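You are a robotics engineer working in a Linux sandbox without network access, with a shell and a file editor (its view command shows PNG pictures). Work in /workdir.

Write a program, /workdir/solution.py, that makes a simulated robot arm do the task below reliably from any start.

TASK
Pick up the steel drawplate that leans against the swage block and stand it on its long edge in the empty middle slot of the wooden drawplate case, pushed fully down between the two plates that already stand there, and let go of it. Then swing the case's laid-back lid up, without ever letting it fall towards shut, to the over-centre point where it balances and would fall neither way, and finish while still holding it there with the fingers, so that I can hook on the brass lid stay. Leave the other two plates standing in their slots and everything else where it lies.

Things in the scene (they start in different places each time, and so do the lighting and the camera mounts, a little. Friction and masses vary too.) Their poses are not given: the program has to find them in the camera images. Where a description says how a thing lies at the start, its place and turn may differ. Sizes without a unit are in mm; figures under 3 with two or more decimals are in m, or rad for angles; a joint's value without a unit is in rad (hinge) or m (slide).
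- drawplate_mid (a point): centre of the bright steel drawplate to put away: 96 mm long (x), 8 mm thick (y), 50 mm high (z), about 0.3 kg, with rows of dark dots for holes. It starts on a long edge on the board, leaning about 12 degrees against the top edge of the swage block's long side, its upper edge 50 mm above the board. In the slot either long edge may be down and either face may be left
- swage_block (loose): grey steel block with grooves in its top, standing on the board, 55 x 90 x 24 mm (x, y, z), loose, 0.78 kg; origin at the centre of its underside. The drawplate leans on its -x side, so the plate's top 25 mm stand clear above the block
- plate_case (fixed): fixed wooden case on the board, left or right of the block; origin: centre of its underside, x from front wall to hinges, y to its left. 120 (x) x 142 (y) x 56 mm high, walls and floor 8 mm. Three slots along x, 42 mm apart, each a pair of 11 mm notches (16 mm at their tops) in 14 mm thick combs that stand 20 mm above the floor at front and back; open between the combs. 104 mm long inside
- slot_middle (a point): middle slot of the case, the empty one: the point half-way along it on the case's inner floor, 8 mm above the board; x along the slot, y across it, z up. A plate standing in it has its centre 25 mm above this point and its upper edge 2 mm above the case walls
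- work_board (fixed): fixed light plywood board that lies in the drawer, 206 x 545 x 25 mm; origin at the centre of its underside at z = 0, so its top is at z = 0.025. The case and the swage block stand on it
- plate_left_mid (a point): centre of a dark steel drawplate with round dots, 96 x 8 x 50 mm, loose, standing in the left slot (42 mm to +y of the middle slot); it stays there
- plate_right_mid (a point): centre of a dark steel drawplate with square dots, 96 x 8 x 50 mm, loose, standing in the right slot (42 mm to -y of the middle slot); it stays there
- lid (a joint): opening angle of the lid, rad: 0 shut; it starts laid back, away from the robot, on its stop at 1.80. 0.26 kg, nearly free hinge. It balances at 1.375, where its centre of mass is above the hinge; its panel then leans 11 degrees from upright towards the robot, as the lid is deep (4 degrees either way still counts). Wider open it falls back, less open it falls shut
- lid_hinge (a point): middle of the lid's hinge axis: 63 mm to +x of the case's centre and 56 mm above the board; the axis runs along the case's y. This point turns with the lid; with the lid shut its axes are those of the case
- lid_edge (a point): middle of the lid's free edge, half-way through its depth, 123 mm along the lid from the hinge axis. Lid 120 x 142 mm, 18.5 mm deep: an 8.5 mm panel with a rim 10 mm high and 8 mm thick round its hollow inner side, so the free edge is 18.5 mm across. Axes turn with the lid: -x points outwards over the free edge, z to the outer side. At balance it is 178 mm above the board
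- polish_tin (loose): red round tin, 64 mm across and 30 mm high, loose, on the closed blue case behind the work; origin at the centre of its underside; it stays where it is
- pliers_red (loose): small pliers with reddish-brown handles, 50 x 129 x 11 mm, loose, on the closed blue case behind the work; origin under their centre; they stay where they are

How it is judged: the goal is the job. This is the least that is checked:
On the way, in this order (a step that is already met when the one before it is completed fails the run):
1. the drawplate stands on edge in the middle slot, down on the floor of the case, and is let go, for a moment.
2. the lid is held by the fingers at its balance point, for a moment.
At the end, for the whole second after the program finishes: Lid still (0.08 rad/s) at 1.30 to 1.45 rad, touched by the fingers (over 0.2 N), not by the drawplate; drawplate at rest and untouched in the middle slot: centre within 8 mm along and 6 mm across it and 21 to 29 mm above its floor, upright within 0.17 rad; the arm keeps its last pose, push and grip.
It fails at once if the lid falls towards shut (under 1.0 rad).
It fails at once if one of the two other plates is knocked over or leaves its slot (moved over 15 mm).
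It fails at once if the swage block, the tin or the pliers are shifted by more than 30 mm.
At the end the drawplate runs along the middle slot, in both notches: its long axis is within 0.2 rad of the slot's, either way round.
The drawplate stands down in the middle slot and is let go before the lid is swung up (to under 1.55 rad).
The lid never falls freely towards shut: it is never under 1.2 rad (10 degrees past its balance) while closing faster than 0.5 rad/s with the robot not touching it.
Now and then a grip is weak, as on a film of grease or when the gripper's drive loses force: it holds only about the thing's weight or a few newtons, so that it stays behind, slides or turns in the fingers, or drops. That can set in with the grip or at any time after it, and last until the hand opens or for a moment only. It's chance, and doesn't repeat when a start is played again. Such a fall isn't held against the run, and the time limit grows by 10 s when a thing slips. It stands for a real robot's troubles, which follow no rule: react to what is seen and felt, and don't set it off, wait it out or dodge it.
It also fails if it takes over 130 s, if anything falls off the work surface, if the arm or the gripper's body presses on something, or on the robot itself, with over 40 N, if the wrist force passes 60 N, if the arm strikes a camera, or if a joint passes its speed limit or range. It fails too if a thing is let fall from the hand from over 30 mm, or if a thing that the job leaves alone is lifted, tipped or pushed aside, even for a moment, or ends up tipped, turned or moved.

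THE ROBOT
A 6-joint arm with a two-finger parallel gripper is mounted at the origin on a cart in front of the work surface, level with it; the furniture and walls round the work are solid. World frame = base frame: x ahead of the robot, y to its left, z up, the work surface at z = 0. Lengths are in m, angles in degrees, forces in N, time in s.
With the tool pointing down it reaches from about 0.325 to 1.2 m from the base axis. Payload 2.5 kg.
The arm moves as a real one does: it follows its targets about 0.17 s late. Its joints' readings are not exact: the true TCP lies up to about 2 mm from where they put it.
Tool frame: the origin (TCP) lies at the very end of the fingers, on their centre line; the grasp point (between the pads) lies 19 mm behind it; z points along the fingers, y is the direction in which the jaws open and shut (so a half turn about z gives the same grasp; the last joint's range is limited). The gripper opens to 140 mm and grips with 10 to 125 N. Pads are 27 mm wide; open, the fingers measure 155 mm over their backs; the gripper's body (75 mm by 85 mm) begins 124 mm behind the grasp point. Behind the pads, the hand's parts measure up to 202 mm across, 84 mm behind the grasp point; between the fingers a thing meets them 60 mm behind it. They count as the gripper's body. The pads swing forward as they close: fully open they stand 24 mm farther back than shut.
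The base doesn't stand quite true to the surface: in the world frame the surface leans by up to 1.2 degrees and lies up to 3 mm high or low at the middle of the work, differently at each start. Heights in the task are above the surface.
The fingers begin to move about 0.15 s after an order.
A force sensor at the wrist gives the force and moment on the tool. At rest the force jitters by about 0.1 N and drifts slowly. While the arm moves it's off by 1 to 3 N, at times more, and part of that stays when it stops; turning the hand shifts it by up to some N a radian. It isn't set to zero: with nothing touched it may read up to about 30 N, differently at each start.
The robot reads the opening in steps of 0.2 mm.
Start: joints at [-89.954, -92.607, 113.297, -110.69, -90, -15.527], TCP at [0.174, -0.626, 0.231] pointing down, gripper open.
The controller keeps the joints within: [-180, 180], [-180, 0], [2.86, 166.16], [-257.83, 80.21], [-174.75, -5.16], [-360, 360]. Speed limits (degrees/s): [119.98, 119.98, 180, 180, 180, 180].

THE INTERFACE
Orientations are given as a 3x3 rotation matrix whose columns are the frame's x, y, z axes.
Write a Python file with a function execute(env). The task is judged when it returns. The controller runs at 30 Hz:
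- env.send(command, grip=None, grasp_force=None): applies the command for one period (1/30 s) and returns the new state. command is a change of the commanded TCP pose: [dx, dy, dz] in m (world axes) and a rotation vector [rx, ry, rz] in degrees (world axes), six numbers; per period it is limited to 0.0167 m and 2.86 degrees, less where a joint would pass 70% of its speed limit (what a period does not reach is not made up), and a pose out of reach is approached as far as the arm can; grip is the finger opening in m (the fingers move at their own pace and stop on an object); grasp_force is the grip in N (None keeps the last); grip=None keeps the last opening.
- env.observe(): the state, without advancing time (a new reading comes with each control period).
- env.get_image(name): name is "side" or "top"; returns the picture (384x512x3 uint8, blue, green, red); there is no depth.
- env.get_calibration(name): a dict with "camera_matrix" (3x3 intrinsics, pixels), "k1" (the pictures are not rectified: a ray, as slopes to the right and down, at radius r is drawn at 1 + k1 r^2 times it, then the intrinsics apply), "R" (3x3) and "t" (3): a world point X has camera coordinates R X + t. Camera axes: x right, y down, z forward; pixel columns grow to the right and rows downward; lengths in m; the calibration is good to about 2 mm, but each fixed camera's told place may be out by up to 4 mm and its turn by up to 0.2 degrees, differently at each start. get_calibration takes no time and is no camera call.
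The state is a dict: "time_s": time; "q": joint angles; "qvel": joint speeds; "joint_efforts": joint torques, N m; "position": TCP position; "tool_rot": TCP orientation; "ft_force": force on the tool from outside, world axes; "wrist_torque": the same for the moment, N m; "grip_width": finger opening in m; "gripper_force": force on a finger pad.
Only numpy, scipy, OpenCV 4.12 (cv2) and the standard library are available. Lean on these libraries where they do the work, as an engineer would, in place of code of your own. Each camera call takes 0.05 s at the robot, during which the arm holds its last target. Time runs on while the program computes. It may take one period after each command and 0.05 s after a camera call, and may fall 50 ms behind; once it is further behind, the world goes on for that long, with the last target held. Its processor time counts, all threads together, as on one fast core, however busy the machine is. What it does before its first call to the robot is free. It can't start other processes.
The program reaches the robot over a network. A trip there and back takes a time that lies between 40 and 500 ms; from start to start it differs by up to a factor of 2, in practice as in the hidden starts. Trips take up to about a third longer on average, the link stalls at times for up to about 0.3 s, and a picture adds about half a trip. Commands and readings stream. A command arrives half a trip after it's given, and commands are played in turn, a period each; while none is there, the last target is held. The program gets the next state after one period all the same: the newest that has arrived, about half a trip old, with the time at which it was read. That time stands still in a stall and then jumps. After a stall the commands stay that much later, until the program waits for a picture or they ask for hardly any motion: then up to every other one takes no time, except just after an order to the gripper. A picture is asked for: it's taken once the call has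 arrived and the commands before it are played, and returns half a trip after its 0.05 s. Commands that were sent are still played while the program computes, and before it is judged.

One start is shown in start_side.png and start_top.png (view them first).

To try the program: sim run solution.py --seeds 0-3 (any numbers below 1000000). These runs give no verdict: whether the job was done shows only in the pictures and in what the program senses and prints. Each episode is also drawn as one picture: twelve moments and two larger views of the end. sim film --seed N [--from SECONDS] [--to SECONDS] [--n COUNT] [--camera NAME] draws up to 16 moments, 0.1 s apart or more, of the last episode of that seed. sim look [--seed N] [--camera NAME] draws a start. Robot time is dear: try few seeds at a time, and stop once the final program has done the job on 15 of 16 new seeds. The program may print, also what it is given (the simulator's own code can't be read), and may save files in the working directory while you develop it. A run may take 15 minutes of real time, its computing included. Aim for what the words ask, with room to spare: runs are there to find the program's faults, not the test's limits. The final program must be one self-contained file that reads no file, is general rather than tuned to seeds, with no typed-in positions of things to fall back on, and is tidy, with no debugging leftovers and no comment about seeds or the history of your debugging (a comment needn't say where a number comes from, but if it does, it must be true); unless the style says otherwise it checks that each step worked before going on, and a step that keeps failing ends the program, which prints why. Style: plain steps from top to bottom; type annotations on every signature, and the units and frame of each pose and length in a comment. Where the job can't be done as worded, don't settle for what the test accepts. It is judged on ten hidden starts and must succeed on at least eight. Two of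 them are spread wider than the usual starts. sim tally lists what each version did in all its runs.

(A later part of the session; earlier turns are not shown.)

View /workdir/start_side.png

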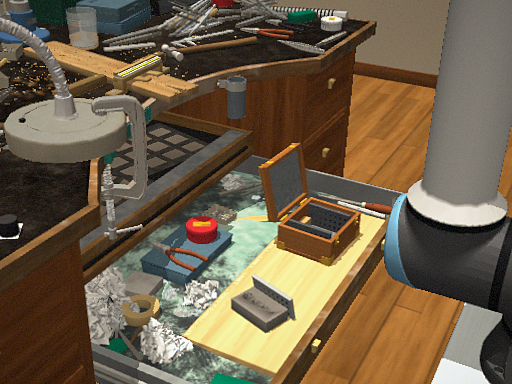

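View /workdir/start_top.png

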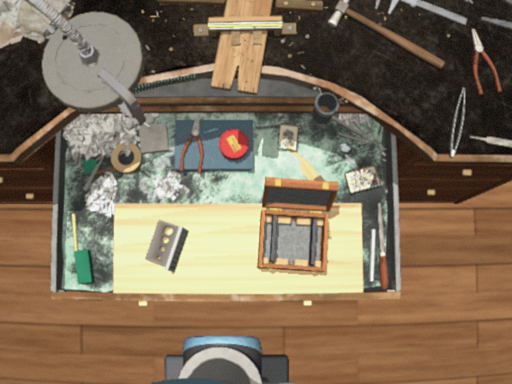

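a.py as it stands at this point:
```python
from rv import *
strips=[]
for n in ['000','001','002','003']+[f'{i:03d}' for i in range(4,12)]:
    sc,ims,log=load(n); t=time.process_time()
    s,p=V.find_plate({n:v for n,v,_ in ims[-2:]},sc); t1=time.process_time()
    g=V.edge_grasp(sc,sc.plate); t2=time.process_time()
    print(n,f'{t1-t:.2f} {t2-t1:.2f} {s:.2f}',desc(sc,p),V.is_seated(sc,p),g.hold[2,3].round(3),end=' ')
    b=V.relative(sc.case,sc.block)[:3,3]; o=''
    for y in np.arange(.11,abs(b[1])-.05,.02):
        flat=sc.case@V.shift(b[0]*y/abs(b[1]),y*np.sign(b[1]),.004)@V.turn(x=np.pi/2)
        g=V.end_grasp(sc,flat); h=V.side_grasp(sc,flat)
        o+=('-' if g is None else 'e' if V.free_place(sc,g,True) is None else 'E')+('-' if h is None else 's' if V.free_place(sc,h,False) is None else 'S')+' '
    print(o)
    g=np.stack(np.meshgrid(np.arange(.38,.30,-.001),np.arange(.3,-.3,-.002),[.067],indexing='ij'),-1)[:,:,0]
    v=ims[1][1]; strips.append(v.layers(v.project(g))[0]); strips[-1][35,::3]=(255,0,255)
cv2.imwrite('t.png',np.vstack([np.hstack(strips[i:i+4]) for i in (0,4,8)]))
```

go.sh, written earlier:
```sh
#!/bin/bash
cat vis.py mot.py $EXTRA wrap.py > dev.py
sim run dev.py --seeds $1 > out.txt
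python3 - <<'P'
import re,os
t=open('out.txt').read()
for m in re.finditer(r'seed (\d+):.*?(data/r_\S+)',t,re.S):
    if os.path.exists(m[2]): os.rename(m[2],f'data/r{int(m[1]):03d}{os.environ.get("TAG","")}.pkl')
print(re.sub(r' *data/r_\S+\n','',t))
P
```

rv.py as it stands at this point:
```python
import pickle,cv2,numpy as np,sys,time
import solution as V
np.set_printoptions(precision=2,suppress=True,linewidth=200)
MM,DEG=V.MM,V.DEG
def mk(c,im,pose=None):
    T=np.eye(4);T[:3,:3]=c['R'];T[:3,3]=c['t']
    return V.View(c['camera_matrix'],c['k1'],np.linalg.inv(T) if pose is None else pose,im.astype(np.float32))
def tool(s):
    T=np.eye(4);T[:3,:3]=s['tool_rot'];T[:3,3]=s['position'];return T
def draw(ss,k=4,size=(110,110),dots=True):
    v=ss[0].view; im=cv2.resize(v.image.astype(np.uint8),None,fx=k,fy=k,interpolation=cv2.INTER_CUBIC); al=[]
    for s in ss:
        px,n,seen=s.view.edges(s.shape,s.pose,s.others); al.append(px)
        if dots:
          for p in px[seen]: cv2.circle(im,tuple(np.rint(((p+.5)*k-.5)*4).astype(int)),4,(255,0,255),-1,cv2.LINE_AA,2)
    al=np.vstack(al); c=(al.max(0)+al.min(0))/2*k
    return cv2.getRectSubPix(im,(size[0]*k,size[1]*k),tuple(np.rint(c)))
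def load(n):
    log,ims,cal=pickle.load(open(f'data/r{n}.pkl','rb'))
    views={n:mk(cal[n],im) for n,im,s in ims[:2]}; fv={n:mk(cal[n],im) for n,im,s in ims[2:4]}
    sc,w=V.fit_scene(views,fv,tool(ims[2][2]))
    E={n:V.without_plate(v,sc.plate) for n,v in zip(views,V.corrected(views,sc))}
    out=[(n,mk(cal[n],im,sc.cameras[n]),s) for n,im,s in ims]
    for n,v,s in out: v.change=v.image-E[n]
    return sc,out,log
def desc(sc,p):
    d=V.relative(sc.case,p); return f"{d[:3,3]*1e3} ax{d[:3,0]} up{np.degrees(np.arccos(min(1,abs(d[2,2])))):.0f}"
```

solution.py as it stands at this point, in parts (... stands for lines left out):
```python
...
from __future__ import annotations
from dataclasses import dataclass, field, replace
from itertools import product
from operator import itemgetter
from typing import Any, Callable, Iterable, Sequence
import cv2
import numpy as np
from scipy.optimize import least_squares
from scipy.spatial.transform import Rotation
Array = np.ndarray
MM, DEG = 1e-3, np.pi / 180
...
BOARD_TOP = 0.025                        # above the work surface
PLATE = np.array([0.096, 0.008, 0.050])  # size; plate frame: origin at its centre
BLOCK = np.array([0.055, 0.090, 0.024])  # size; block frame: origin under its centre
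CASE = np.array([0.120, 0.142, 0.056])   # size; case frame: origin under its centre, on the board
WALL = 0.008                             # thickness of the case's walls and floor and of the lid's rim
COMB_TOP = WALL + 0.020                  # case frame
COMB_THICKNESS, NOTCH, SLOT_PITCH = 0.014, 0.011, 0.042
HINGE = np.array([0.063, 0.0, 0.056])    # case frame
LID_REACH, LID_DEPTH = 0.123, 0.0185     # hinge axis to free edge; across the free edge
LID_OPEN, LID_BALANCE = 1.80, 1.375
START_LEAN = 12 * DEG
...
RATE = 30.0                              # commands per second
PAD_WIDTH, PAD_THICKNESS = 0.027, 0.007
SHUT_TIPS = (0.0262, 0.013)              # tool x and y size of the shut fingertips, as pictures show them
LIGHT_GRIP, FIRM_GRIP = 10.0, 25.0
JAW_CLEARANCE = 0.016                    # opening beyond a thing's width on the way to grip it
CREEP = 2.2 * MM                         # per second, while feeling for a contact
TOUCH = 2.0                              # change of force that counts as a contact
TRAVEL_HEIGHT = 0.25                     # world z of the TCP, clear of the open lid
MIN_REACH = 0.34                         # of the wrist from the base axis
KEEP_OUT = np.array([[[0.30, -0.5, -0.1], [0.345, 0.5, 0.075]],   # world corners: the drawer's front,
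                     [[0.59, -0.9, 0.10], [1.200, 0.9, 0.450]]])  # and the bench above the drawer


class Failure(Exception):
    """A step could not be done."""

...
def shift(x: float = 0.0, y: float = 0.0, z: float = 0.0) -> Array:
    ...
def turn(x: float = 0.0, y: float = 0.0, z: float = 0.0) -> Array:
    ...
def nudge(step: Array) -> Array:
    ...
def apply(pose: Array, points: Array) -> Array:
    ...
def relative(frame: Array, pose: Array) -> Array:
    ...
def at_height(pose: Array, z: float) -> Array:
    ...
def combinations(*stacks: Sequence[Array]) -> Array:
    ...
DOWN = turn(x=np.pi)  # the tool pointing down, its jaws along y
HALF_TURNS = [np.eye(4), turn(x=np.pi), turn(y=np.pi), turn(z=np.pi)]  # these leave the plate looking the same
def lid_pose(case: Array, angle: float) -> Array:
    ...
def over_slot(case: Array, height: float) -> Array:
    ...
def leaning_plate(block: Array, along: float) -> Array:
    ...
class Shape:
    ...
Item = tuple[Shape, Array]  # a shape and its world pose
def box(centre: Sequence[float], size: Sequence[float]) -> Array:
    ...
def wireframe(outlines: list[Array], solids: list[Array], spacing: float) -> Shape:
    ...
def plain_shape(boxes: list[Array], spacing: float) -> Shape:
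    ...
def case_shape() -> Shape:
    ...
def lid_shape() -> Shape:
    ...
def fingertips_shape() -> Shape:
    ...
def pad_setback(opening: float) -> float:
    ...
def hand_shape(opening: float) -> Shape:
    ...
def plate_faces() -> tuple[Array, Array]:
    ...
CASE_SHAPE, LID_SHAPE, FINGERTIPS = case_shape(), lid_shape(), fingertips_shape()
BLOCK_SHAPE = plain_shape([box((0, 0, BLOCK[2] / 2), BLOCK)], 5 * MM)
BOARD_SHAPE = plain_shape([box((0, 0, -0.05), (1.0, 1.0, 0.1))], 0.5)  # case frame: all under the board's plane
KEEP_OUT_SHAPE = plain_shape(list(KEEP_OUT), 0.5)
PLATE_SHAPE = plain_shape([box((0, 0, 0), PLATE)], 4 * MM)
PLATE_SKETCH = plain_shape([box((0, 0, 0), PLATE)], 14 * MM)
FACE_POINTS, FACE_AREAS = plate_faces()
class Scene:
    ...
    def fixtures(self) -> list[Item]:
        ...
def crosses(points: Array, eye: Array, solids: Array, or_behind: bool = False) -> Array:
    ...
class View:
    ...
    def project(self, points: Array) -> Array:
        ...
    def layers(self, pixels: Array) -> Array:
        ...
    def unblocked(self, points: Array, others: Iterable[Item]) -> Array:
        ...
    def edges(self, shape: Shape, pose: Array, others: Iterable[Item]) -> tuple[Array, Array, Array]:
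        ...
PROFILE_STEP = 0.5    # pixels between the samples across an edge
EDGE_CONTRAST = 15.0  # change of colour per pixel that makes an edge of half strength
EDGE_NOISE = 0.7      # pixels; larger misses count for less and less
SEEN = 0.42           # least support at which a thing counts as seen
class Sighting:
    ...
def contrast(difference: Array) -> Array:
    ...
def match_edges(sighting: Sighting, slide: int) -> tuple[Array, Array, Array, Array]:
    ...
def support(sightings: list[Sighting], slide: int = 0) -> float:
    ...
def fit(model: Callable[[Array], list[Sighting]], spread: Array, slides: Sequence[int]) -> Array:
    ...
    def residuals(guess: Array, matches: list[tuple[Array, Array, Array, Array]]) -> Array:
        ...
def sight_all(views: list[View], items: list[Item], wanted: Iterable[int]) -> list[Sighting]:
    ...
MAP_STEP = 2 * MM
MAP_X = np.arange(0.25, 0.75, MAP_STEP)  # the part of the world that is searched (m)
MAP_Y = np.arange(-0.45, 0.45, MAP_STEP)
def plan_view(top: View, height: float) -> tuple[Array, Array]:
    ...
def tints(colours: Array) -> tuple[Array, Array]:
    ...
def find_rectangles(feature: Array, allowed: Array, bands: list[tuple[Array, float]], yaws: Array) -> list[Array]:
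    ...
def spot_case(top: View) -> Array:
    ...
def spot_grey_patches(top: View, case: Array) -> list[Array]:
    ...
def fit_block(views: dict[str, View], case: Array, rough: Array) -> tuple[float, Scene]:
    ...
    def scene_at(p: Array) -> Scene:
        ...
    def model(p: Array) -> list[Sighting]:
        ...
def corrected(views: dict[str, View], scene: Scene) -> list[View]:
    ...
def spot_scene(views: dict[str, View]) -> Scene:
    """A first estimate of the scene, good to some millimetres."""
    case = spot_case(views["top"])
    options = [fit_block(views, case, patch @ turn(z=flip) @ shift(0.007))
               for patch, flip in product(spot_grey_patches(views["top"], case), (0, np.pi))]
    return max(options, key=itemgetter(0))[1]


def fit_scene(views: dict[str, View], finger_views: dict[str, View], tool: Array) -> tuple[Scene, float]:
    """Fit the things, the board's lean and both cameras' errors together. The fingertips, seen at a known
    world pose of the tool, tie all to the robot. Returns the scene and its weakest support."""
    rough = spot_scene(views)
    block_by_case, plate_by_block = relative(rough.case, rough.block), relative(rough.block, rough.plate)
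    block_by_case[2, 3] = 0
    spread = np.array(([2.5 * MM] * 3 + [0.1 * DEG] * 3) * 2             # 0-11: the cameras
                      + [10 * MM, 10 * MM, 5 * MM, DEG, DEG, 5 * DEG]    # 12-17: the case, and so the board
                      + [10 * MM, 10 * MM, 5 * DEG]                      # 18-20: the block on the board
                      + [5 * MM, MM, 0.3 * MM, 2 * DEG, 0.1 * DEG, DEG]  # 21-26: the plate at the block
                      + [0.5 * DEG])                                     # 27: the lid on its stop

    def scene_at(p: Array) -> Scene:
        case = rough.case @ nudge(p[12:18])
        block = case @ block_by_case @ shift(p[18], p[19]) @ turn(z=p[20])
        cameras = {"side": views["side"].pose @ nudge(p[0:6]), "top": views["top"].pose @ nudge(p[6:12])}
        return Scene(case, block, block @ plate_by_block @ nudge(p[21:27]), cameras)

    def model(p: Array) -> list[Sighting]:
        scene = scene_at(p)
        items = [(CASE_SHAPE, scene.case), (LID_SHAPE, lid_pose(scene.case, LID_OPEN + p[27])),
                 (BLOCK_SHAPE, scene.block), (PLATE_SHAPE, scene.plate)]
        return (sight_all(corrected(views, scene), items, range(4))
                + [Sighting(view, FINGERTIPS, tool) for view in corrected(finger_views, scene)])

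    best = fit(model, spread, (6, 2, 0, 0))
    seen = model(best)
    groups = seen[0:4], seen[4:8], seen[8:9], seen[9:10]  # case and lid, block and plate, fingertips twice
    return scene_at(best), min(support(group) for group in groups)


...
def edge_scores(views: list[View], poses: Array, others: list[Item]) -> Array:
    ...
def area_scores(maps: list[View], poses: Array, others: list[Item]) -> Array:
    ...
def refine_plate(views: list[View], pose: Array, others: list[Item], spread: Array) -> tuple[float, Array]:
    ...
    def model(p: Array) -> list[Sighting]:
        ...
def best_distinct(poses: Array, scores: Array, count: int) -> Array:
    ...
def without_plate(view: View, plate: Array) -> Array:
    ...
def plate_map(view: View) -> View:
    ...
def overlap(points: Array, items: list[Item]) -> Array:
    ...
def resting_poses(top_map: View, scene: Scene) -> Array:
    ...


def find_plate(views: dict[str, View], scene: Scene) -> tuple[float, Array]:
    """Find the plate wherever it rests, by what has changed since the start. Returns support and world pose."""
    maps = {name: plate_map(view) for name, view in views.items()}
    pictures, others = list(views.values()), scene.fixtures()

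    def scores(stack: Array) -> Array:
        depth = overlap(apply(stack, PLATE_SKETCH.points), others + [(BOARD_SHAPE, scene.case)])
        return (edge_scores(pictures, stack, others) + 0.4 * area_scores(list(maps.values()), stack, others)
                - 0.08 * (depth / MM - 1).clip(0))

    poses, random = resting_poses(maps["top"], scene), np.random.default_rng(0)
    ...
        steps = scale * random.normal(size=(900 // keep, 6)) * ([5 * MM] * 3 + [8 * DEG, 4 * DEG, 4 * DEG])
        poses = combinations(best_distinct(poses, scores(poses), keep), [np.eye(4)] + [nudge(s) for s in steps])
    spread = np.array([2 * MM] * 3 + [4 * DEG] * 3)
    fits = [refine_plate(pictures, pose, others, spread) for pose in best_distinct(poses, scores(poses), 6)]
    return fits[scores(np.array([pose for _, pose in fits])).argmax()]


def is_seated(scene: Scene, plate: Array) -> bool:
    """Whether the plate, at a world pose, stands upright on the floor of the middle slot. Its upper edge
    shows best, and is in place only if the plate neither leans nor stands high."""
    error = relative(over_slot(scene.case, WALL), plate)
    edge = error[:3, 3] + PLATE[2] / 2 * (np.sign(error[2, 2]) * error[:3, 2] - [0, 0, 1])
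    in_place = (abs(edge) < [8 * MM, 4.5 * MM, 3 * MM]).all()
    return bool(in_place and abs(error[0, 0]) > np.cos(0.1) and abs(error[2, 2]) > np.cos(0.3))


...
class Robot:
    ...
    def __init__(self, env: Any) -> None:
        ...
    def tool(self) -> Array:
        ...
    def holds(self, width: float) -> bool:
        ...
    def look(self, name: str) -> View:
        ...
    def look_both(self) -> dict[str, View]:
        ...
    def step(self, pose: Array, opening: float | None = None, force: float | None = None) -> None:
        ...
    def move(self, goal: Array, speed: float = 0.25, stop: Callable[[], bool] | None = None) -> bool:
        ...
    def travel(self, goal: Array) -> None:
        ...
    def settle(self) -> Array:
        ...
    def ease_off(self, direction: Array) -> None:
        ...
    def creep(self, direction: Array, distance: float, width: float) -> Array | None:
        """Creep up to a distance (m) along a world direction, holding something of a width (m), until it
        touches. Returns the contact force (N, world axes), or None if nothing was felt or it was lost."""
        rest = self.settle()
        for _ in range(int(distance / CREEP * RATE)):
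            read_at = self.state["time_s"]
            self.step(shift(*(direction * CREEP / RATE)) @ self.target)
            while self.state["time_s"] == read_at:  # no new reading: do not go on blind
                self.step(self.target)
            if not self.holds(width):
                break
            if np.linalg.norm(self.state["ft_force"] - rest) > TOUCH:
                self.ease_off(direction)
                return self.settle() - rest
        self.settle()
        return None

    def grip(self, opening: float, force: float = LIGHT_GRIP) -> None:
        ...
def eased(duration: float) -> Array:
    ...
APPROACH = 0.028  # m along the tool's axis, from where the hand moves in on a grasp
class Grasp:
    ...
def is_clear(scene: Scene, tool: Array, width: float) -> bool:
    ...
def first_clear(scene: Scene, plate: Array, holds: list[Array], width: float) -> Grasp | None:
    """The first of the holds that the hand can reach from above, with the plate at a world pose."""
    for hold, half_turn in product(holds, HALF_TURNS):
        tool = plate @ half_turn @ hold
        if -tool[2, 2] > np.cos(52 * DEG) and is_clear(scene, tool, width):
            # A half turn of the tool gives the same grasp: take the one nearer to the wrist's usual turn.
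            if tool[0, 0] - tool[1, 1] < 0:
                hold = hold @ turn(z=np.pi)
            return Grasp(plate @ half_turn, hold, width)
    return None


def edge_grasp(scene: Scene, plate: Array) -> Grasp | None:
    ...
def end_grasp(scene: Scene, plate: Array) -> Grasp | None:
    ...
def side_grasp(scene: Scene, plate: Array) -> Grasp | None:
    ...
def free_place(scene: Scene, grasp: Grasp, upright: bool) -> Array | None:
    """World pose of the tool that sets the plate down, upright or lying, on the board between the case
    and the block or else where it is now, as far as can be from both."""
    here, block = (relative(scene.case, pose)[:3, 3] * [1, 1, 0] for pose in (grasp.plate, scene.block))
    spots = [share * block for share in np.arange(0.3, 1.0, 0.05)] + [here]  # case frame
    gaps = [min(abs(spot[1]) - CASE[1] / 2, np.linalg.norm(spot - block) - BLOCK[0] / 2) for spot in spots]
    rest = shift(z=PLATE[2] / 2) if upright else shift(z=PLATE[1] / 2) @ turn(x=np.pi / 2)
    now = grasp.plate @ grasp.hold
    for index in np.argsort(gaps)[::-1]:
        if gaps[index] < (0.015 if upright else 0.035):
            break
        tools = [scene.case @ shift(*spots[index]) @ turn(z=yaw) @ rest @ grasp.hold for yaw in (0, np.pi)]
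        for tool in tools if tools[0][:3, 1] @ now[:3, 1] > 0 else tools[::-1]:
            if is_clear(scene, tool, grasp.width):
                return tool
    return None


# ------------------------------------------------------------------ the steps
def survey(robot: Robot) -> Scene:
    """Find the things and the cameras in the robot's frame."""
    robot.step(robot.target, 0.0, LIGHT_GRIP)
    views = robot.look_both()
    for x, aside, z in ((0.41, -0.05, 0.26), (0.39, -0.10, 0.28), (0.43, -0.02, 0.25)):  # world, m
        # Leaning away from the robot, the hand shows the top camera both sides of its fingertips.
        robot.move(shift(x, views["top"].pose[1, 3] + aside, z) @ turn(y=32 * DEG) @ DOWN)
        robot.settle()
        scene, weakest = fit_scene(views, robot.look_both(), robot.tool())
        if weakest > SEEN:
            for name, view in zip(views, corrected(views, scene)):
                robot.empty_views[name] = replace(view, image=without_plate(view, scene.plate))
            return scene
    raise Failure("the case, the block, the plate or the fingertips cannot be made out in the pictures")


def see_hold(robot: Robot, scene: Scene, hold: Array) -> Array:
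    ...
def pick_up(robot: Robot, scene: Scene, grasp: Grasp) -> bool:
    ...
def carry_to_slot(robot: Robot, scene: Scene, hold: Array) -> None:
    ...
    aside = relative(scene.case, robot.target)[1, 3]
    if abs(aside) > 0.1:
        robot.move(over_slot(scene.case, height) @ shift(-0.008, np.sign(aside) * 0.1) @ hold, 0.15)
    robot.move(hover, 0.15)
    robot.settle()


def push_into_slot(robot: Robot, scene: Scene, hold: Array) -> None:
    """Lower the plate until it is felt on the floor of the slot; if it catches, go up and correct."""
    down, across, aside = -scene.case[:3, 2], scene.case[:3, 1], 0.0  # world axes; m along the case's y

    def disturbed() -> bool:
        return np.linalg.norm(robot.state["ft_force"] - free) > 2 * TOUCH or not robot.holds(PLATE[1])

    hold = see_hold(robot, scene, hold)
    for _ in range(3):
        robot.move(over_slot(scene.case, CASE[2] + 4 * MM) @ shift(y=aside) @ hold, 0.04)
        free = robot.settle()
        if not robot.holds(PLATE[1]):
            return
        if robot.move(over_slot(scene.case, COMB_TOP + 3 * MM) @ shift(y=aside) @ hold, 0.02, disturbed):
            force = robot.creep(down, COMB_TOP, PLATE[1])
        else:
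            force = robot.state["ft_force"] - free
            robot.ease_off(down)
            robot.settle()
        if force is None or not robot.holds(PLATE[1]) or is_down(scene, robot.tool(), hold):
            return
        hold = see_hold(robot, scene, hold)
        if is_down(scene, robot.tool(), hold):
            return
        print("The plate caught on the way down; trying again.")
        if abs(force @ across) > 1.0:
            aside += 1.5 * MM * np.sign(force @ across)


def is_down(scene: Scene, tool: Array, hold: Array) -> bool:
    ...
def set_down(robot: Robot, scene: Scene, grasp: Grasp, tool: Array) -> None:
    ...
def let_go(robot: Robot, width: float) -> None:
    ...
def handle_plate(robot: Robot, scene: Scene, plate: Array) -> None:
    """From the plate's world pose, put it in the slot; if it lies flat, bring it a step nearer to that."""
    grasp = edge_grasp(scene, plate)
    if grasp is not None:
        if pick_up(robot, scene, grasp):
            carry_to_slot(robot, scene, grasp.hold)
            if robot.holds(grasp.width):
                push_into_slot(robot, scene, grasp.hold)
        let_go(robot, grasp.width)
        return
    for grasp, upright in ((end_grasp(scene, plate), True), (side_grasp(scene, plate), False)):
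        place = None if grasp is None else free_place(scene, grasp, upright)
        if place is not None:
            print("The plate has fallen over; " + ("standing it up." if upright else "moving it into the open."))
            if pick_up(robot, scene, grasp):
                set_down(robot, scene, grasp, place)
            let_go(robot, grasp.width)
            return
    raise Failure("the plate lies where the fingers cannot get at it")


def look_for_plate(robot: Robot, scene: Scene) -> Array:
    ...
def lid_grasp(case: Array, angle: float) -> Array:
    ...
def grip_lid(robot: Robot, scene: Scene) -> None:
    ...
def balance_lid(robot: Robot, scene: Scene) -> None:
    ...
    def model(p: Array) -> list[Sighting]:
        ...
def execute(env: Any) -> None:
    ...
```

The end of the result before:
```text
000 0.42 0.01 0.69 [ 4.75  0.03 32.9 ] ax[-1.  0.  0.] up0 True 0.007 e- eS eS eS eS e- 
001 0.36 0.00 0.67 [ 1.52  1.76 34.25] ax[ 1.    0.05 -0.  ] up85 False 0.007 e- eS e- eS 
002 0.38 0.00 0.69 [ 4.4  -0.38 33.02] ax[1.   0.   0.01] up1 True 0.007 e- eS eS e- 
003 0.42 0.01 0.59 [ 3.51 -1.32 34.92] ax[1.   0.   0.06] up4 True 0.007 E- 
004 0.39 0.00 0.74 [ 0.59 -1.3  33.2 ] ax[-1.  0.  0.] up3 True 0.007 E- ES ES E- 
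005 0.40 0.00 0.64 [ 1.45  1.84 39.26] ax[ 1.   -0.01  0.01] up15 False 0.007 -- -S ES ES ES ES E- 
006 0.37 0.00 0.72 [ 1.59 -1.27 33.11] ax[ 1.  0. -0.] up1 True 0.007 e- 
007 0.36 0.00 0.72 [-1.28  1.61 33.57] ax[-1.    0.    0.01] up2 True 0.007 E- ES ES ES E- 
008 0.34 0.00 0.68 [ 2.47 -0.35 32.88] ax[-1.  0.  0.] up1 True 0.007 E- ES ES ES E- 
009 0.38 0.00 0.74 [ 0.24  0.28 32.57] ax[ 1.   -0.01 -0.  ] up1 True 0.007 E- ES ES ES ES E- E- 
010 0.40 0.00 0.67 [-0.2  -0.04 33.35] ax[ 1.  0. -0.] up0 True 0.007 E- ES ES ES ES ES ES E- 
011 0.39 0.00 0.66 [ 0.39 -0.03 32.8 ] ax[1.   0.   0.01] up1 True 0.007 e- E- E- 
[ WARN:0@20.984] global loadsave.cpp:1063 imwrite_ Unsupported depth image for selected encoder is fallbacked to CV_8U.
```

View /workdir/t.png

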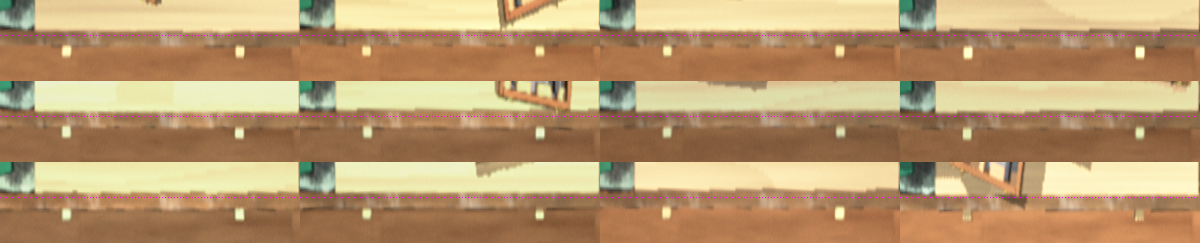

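```bash
cd /workdir; python3 - <<'E'
t=open('solution.py').read()
t=t.replace("[0.345, 0.5, 0.075]","[0.350, 0.5, 0.075]")
i=t.index("    now = grasp.plate @ grasp.hold\n"); j=t.index("    return None",i)
t=t[:i]+'''    yaws = np.array([0, 20, -20, 40, -40]) * DEG
    for index, yaw, half_turn in product(np.argsort(gaps)[::-1], yaws, (0, np.pi)):
        tool = scene.case @ shift(*spots[index]) @ turn(z=yaw + half_turn) @ rest @ grasp.hold
        needed = PLATE[0] / 2 * abs(np.sin(yaw)) + (0.015 if upright else 0.035)
        if gaps[index] > needed and is_clear(scene, tool, grasp.width):
            return tool
'''+t[j:]
open('solution.py','w').write(t)
E
OMP_NUM_THREADS=1 python3 a.py 2>/dev/null| cut -c75-; cat > c.py <<'E'
from rv import *
sc,ims,log=load(sys.argv[1]); vs={n:v for n,v,_ in ims[-2:]}
s,p=V.find_plate(vs,sc); P=list(vs.values()); M=[V.plate_map(v) for v in P]; o=sc.fixtures()
q=V.refine_plate(P,V.over_slot(sc.case,.008),o,np.array([2*MM]*3+[4*DEG]*3))[1]
for x in(p,q,V.over_slot(sc.case,.008)):
    st=x[None]; print(desc(sc,x),V.edge_scores(P,st,o),V.area_scores(M,st,o),V.overlap(V.apply(st,V.PLATE_SKETCH.points),o)*1e3,V.support([V.Sighting(v,V.PLATE_SHAPE,x,o) for v in P]))
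E
python3 c.py 005;python3 c.py 003
```

```text
S ES ES ES E- 
007 E- ES E- ES 
- ES -S -- 
- 
S ES E- 
007 -- -S -S ES ES ES E- 

7 E- ES ES ES E- 
S ES ES E- 
7 E- ES ES ES ES E- E- 
S ES ES ES ES ES E- 
- E- E- 
[ 1.45  1.84 39.26] ax[ 1.   -0.01  0.01] up15 [0.61] [0.69] [-0.56] 0.6424725587105472
[ 0.56  0.1  33.09] ax[ 1. -0. -0.] up1 [0.6] [0.67] [0.08] 0.7073411357250291
[ 0. -0. 33.] ax[1. 0. 0.] up0 [0.59] [0.65] [0.] 0.7057135443131615
[ 3.51 -1.32 34.92] ax[1.   0.   0.06] up4 [0.48] [0.68] [0.33] 0.590978793191692
[ 0.53 -1.74 32.55] ax[ 1.  0. -0.] up1 [0.43] [0.71] [0.57] 0.5229571298327277
[-0. -0. 33.] ax[ 1. -0.  0.] up0 [0.39] [0.69] [-0.] 0.46938940748591096
```

```bash
cd /workdir; python3 - <<'E'
t=open('solution.py').read()
i=t.index("    def scores(stack"); j=t.index("def is_seated")
t=t[:i]+'''    def plausibility(stack: Array) -> Array:
        depth = overlap(apply(stack, PLATE_SKETCH.points), others + [(BOARD_SHAPE, scene.case)])
        return 0.4 * area_scores(list(maps.values()), stack, others) - 0.08 * (depth / MM - 1).clip(0)

    def best(stack: Array, count: int) -> Array:
        return best_distinct(stack, edge_scores(pictures, stack, others) + plausibility(stack), count)

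    poses, random = resting_poses(maps["top"], scene), np.random.default_rng(0)
    for scale, keep in ((1.0, 30), (0.6, 20), (0.35, 10)):
        steps = scale * random.normal(size=(900 // keep, 6)) * ([5 * MM] * 3 + [8 * DEG, 4 * DEG, 4 * DEG])
        poses = combinations(best(poses, keep), [np.eye(4)] + [nudge(step) for step in steps])
    spread = np.array([2 * MM] * 3 + [4 * DEG] * 3)
    strengths, fitted = zip(*(refine_plate(pictures, pose, others, spread)
                              for pose in [*best(poses, 6), over_slot(scene.case, WALL), scene.plate]))
    index = np.argmax(strengths + plausibility(np.array(fitted)))
    return strengths[index], fitted[index]


'''+t[j:]
t=t.replace("[8 * MM, 4.5 * MM, 3 * MM]","[8 * MM, 4.5 * MM, 6 * MM]")
open('solution.py','w').write(t)
E
OMP_NUM_THREADS=1 python3 a.py 2>/dev/null| cut -c1-85
cat > trace.py <<'E'


def _trace(name, fmt=None):
    f=globals()[name]
    def g(*a,**k):
        r=f(*a,**k)
        print(f"[{_R[0].state['time_s']:.1f}] {name}", fmt(a,r) if fmt else ''); return r
    globals()[name]=g
_R=[None]; _i=Robot.__init__
def _init(s,e): _i(s,e); _R[0]=s
Robot.__init__=_init
def _d(sc,p):
    d=relative(sc.case,p); return f"{d[:3,3]*1e3} ax{d[:3,0]} up{np.degrees(np.arccos(min(1,abs(d[2,2])))):.0f}"
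_trace('fit_scene',lambda a,r:f"{r[1]:.2f} case {r[0].case[:3,3]*1e3} yaw {np.degrees(r[0].case[1,0]):.0f} plate {_d(r[0],r[0].plate)}")
_trace('find_plate',lambda a,r:f"{r[0]:.2f} {_d(a[1],r[1])}")
_trace('see_hold',lambda a,r:f"{(r[:3,3]-a[2][:3,3])*1e3} {np.degrees(r[0,2]):.1f}")
_trace('pick_up',lambda a,r:f"{r} w{a[2].width} {a[2].hold[:3,3]*1e3}")
_trace('push_into_slot',lambda a,r:f"{_d(a[1],a[0].tool()@np.linalg.inv(a[2]))} w{a[0].state['grip_width']*1e3:.1f}")
_trace('set_down',lambda a,r:f"{(a[0].tool()-a[3])[:3,3]*1e3} w{a[0].state['grip_width']*1e3:.1f}")
E
sed -i 's/^cat vis.py mot.py/cat solution.py trace.py/' go.sh; ./go.sh 12-15
```

```text
000 0.40 0.00 0.69 [ 4.75  0.03 32.9 ] ax[-1.  0.  0.] up0 True 0.007 E- ES ES ES ES 
001 0.37 0.00 0.68 [ 1.56  1.67 34.22] ax[ 1.    0.05 -0.01] up85 False 0.007 E- ES E
002 0.38 0.00 0.69 [ 4.4  -0.38 33.02] ax[1.   0.   0.01] up1 True 0.007 E- ES -S -- 
003 0.38 0.00 0.59 [ 3.51 -1.32 34.92] ax[1.   0.   0.06] up4 True 0.007 E- 
004 0.41 0.00 0.74 [ 0.61 -1.39 33.16] ax[ 1. -0. -0.] up3 True 0.007 E- ES ES E- 
005 0.39 0.00 0.71 [ 0.56  0.1  33.09] ax[ 1. -0. -0.] up1 True 0.007 -- -S -S ES ES 
006 0.41 0.00 0.72 [ 0.76 -1.22 33.2 ] ax[1. 0. 0.] up1 True 0.007 e- 
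007 0.40 0.00 0.72 [-1.33  1.66 33.63] ax[ 1. -0. -0.] up2 True 0.007 E- ES ES ES E- 
008 0.37 0.00 0.71 [-0.08 -0.28 32.85] ax[ 1.  0. -0.] up1 True 0.007 E- ES ES ES E- 
009 0.45 0.01 0.74 [ 0.24  0.28 32.57] ax[ 1.   -0.01 -0.  ] up1 True 0.007 E- ES ES 
010 0.41 0.00 0.68 [-0.25  0.   33.24] ax[ 1.  0. -0.] up0 True 0.007 E- ES ES ES ES 
011 0.42 0.00 0.66 [ 0.41 -0.02 32.74] ax[1. 0. 0.] up0 True 0.007 -- E- E- 
seed 12: ran (52.84 s, 1.21 s of it while the program computed)
  peaks (forces smoothed over 0.04 s; joint_speed as a share of its limit): {'wrist_N': 18.18, 'joint_speed': 0.38}
  printed:
    [4.7] fit_scene 0.57 case [ 439.88 -171.97   24.29] yaw -9 plate [-41.62 262.21  25.16] ax[-0.95  0.31  0.  ] up10
    [13.3] pick_up True w0.008 [0. 0. 7.]
    [16.9] see_hold [ 1.09 -0.   -0.95] 0.0
    [30.4] see_hold [-0.48  0.    5.38] 0.0
    [30.4] push_into_slot [ 1.36 -0.22 37.43] ax[ 1. -0.  0.] up0 w7.3
    [36.9] find_plate 0.77 [ 3.6  -1.98 33.  ] ax[ 1.   -0.01 -0.01] up4
    Done: the plate is in its slot and the lid is held at 1.380 rad.
seed 13: ran (59.61 s, 1.93 s of it while the program computed)
  peaks (forces smoothed over 0.04 s; joint_speed as a share of its limit): {'wrist_N': 18.13, 'joint_speed': 0.51}
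  printed:
    [4.8] fit_scene 0.37 case [ 419.69 -125.78   23.79] yaw -7 plate [  6.09 203.65  25.24] ax[-0.91  0.41 -0.  ] up11
    [8.9] fit_scene 0.43 case [ 419.67 -124.99   23.89] yaw -7 plate [  6.22 203.58  25.24] ax[-0.91  0.41 -0.  ] up11
    [17.8] pick_up True w0.008 [0. 0. 7.]
    [21.0] see_hold [0.8  0.   0.27] 0.0
    [37.3] push_into_slot [ 1.09 -0.25 33.52] ax[ 1. -0.  0.] up0 w7.6
    [43.3] find_plate 0.77 [ 0.94 -1.2  33.05] ax[1. 0. 0.] up3
    Done: the plate is in its slot and the lid is held at 1.373 rad.
seed 14: ran (55.4 s, 1.27 s of it while the program computed)
  peaks (forces smoothed over 0.04 s; joint_speed as a share of its limit): {'wrist_N': 16.87, 'joint_speed': 0.38}
  printed:
    [4.9] fit_scene 0.58 case [ 461.52 -167.5    23.31] yaw 11 plate [ 39.62 263.99  25.07] ax[-0.94 -0.33 -0.  ] up11
    [13.9] pick_up True w0.008 [0. 0. 7.]
    [17.6] see_hold [ 0.66 -0.    0.51] 0.0
    [33.6] push_into_slot [ 0.81 -0.21 33.46] ax[1. 0. 0.] up0 w7.6
    [39.4] find_plate 0.66 [ 0.75  0.63 32.96] ax[ 1. -0.  0.] up1
    Done: the plate is in its slot and the lid is held at 1.375 rad.
seed 15: ran (53.99 s, 1.17 s of it while the program computed)
  peaks (forces smoothed over 0.04 s; joint_speed as a share of its limit): {'wrist_N': 18.35, 'joint_speed': 0.42}
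  printed:
    [4.4] fit_scene 0.45 case [450.63  95.79  22.3 ] yaw -13 plate [  26.81 -199.63   25.19] ax[-0.96 -0.28  0.  ] up11
    [12.4] pick_up True w0.008 [0. 0. 7.]
    [15.5] see_hold [ 0.45 -0.   -1.42] 0.0
    [30.7] push_into_slot [ 0.89  0.04 32.81] ax[1. 0. 0.] up0 w7.3
    [37.3] find_plate 0.74 [ 1.84 -0.53 32.88] ax[1. 0. 0.] up0
    Done: the plate is in its slot and the lid is held at 1.373 rad.
seed 12 drawn, picture: /workdir/pics/film_48_12.png
seed 13 drawn, picture: /workdir/pics/film_48_13.png
seed 14 drawn, picture: /workdir/pics/film_48_14.png
seed 15 drawn, picture: /workdir/pics/film_48_15.png
4 run
```

```bash
cd /workdir; cat > d.py <<'E'
from rv import *
row=[]
for n in sys.argv[1:]:
    log,ims,cal=pickle.load(open(f'data/r{n}.pkl','rb'))
    sc,I,log=load(n)
    S=[V.Sighting(mk(cal[k],im,sc.cameras[k]),V.FINGERTIPS,tool(s)) for k,im,s in ims[2:4]]
    print(n,[round(V.support([s]),2) for s in S])
    row.append(np.vstack([draw([s],4,(70,70)) for s in S]))
cv2.imwrite('t.png',np.hstack(row))
E
python3 d.py 012 013 014 015
```

View /workdir/t.png

View /workdir/pics/film_48_15.png

```text
012 [0.57, 0.58]
013 [0.71, 0.37]
014 [0.71, 0.58]
015 [0.65, 0.45]
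```

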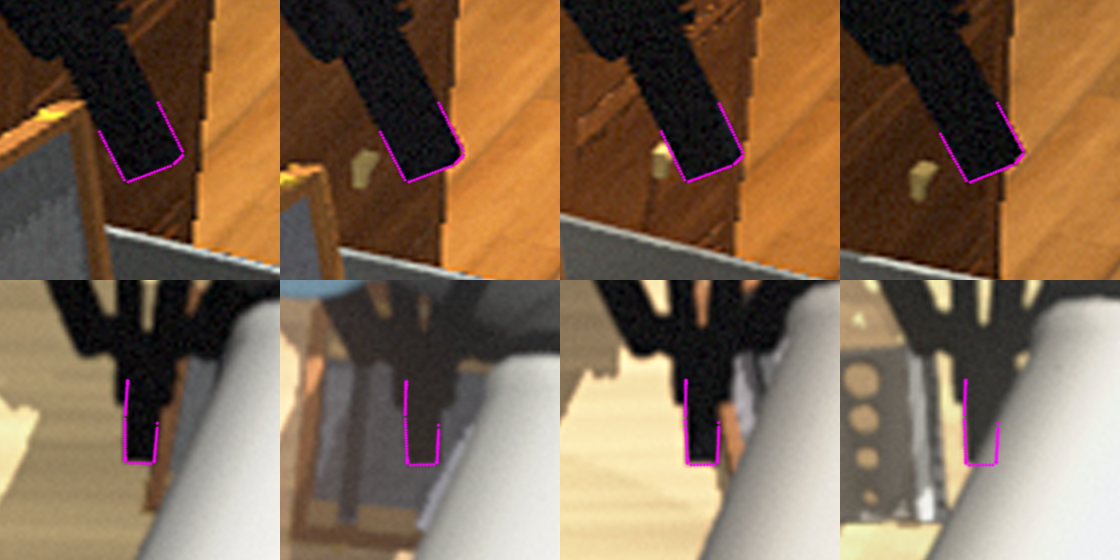

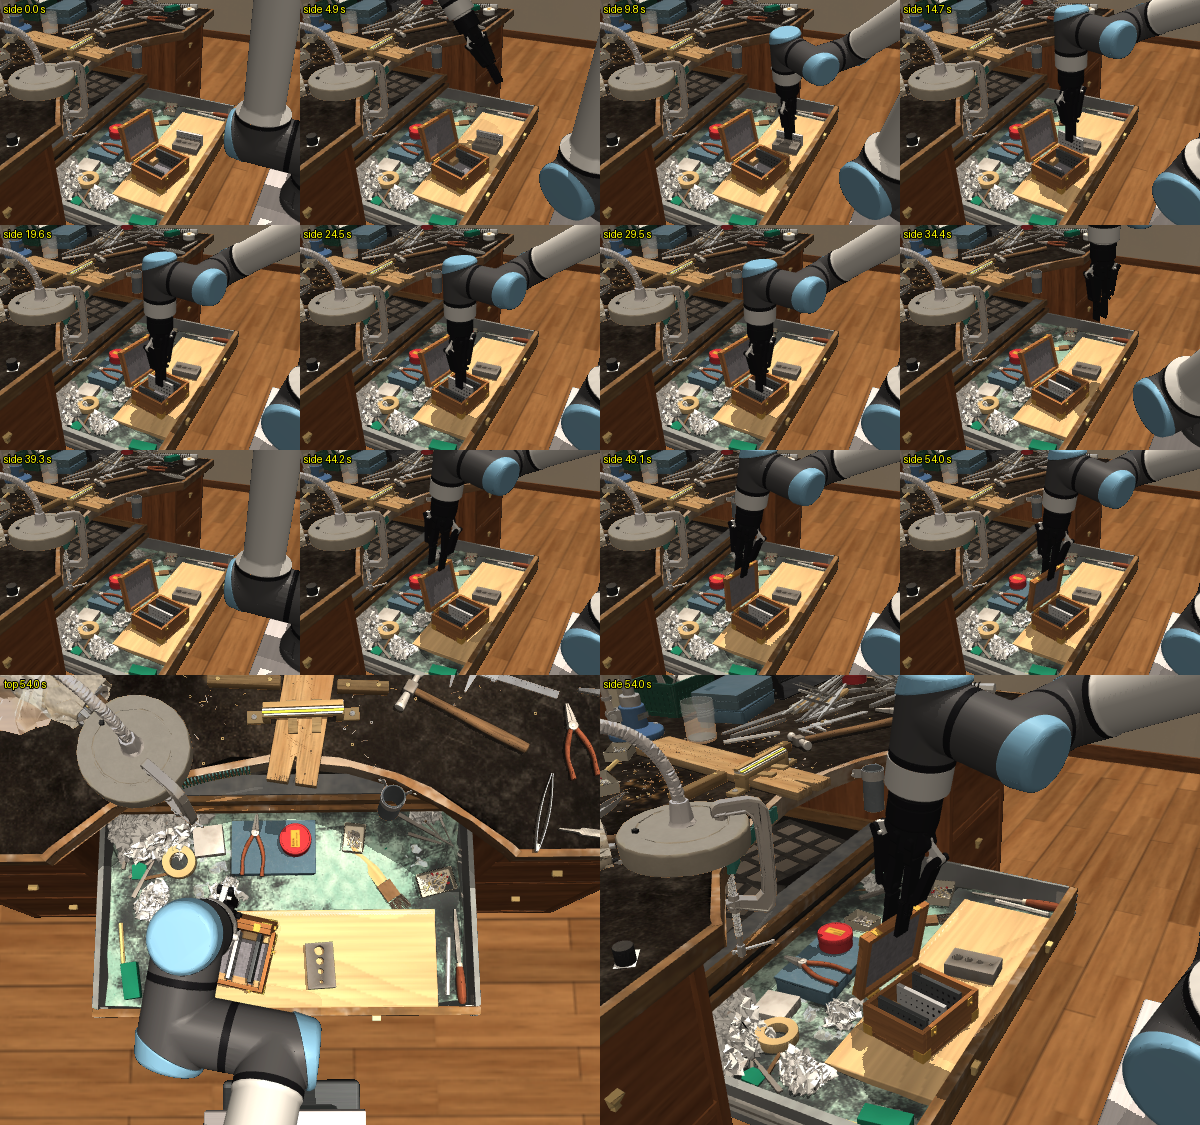

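```bash
cd /workdir; python3 - <<'E'
t=open('solution.py').read()
def rep(a,b):
    global t
    assert a in t,a
    t=t.replace(a,b)
i=t.index("    for x, aside, z in"); j=t.index("        if weakest > SEEN")
t=t[:i]+'''    rough = spot_scene(views)
    case_y, block_y, camera_y = rough.case[1, 3], rough.block[1, 3], views["top"].pose[1, 3]  # world, m
    for aside in (0.11, 0.135, 0.09):  # m from the case's centre towards the block, where the board is bare
        # Over bare board the top camera sees the fingertips best; further left the forearm would hide them.
        y = camera_y + np.clip(0.83 * (case_y + np.sign(block_y - case_y) * aside - camera_y), -0.14, 0.07)
        robot.move(showing_pose(y))
        robot.settle()
        scene, weakest = fit_scene(rough, views, robot.look_both(), robot.tool())
'''+t[j:]
rep('''def fit_scene(views: dict[str, View], finger_views: dict[str, View], tool: Array) -> tuple[Scene, float]:''','''def fit_scene(rough: Scene, views: dict[str, View], finger_views: dict[str, View],
              tool: Array) -> tuple[Scene, float]:''')
rep('''weakest support."""
    rough = spot_scene(views)
''','''weakest support."""
''')
rep('''def survey(''','''def showing_pose(y: float) -> Array:
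    """World pose of the tool, at a world y (m), that shows both cameras the fingertips. The hand leans away
    from the robot, so the top camera sees both their sides and fixes them best across the slot."""
    x = 0.42
    return shift(x, y, 0.26) @ turn(z=np.arctan2(y, x) - 15 * DEG) @ turn(y=32 * DEG) @ DOWN


def survey(''')
open('solution.py','w').write(t)
E
sed -i 's/V.fit_scene(views,/V.fit_scene(V.spot_scene(views),views,/' rv.py
cat > mkdrop.sh <<'E'
# $1: python condition on d = tool position in case frame (mm), b = |y| at grasp
cat > drop.py <<P


_c=carry_to_slot; _done=[]
def carry_to_slot(robot, scene, hold):
    st=robot.step; n=[None]; b=abs(relative(scene.case,robot.target)[1,3])*1e3
    def step(pose,o=None,f=None):
        x,y,z=relative(scene.case,pose)[:3,3]*1e3; y=abs(y)
        if not _done and ($1): _done.append(1); n[0]=0; o=0.014; print('forced drop at',round(y),round(z))
        elif n[0] is not None:
            n[0]+=1
            if n[0]==10: o=0.0
        st(pose,o,f)
    robot.step=step
    _c(robot,scene,hold)
    for _ in range(15): robot.step(robot.target)
    robot.step=st
P
E
bash mkdrop.sh "y<b-25"; EXTRA=drop.py ./go.sh 16-19; python3 d.py 016 017 018 019
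```

```text
seed 16: ran (102.07 s, 1.75 s of it while the program computed)
  peaks (forces smoothed over 0.04 s; joint_speed as a share of its limit): {'wrist_N': 14.67, 'joint_speed': 0.69}
  printed:
    [5.4] fit_scene 0.59 case [ 449.8  -140.27   27.24] yaw -4 plate [  7.94 194.01  25.2 ] ax[-1.   -0.01 -0.  ] up11
    [13.0] pick_up True w0.008 [0. 0. 7.]
    forced drop at 169 113
    [22.0] find_plate 0.69 [ -2.29 106.26   4.14] ax[-1.    0.05 -0.  ] up90
    The plate has fallen over; standing it up.
    [32.9] pick_up True w0.096 [  0.     1.37 -16.42]
    [46.0] set_down [ 0.16 -0.13  0.57] w93.4
    [52.4] find_plate 0.70 [  2.   137.97  25.39] ax[ 1.    0.01 -0.01] up6
    [62.0] pick_up True w0.008 [0. 0. 7.]
    [65.3] see_hold [-2.44  0.   -0.7 ] 0.0
    [80.7] push_into_slot [-2.15 -0.04 32.86] ax[ 1. -0.  0.] up0 w7.3
    [86.5] find_plate 0.78 [ 0.92 -1.48 33.04] ax[ 1.   -0.01 -0.  ] up3
    Done: the plate is in its slot and the lid is held at 1.378 rad.
seed 17: ran (29.76 s, 1.63 s of it while the program computed)
  peaks (forces smoothed over 0.04 s; joint_speed as a share of its limit): {'wrist_N': 3.79, 'joint_speed': 0.45}
  printed:
    [5.9] fit_scene 0.53 case [449.06 135.26  26.8 ] yaw -4 plate [  13.05 -391.4    25.18] ax[-0.99 -0.14  0.  ] up13
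    [14.2] pick_up True w0.008 [0. 0. 7.]
    forced drop at 360 116
    [25.8] find_plate 0.69 [  31.96 -299.29    3.21] ax[ 0.98  0.22 -0.  ] up90
    Stopped: the plate lies where the fingers cannot get at it.
seed 18: ran (32.09 s, 1.18 s of it while the program computed)
  peaks (forces smoothed over 0.04 s; joint_speed as a share of its limit): {'wrist_N': 3.82, 'joint_speed': 0.35}
  printed:
    [5.8] fit_scene 0.66 case [ 459.46 -168.41   23.44] yaw -12 plate [-27.12 198.23  24.98] ax[-1.    0.06 -0.  ] up11
    [13.9] see_hold [-1.35  0.    6.15] 0.0
    The plate stayed behind; gripping it again.
    [19.2] pick_up True w0.008 [0. 0. 7.]
    forced drop at 175 111
    [28.6] find_plate 0.65 [-29.68 117.6    4.13] ax[-0.99  0.16  0.01] up89
    Stopped: the plate lies where the fingers cannot get at it.
seed 19: stopped at 130.01 s: out of time (130.01 s, 2.07 s of it while the program computed)
  peaks (forces smoothed over 0.04 s; joint_speed as a share of its limit): {'wrist_N': 20.24, 'joint_speed': 0.69}
  printed:
    [5.8] fit_scene 0.56 case [ 446.54 -156.91   21.36] yaw -12 plate [-73.5  271.1   25.22] ax[-0.96 -0.28 -0.  ] up11
    [14.0] pick_up True w0.008 [0. 0. 7.]
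    forced drop at 244 110
    [23.8] find_plate 0.66 [-45.97 189.84   4.96] ax[0.97 0.26 0.01] up89
    The plate has fallen over; moving it into the open.
    [34.1] pick_up True w0.05 [ 0.   -3.32  0.  ]
    [42.9] set_down [ 0.41 -0.03  1.41] w48.3
    [49.5] find_plate 0.63 [-48.18 182.15   4.83] ax[-1.    0.01  0.  ] up89
    The plate has fallen over; standing it up.
    [61.0] pick_up True w0.096 [  0.     1.37 -16.42]
    [73.3] set_down [ 0.28 -0.01  2.45] w93.2
    [80.4] find_plate 0.64 [-48.06 182.58  25.49] ax[-1. -0. -0.] up0
    [91.7] pick_up True w0.008 [0. 0. 7.]
    [95.7] see_hold [-1.23  0.    0.12] 0.0
    [113.9] push_into_slot [-1.15  0.73 33.23] ax[ 1. -0.  0.] up0 w7.3
    [120.1] find_plate 0.75 [-3.01 -0.1  33.06] ax[ 1. -0.  0.] up3
seed 16 drawn, picture: /workdir/pics/film_52_16.png
seed 17 drawn, picture: /workdir/pics/film_52_17.png
seed 18 drawn, picture: /workdir/pics/film_52_18.png
seed 19 drawn, picture: /workdir/pics/film_52_19.png
4 run

016 [0.59, 0.62]
017 [0.73, 0.53]
018 [0.66, 0.67]
019 [0.68, 0.56]
```

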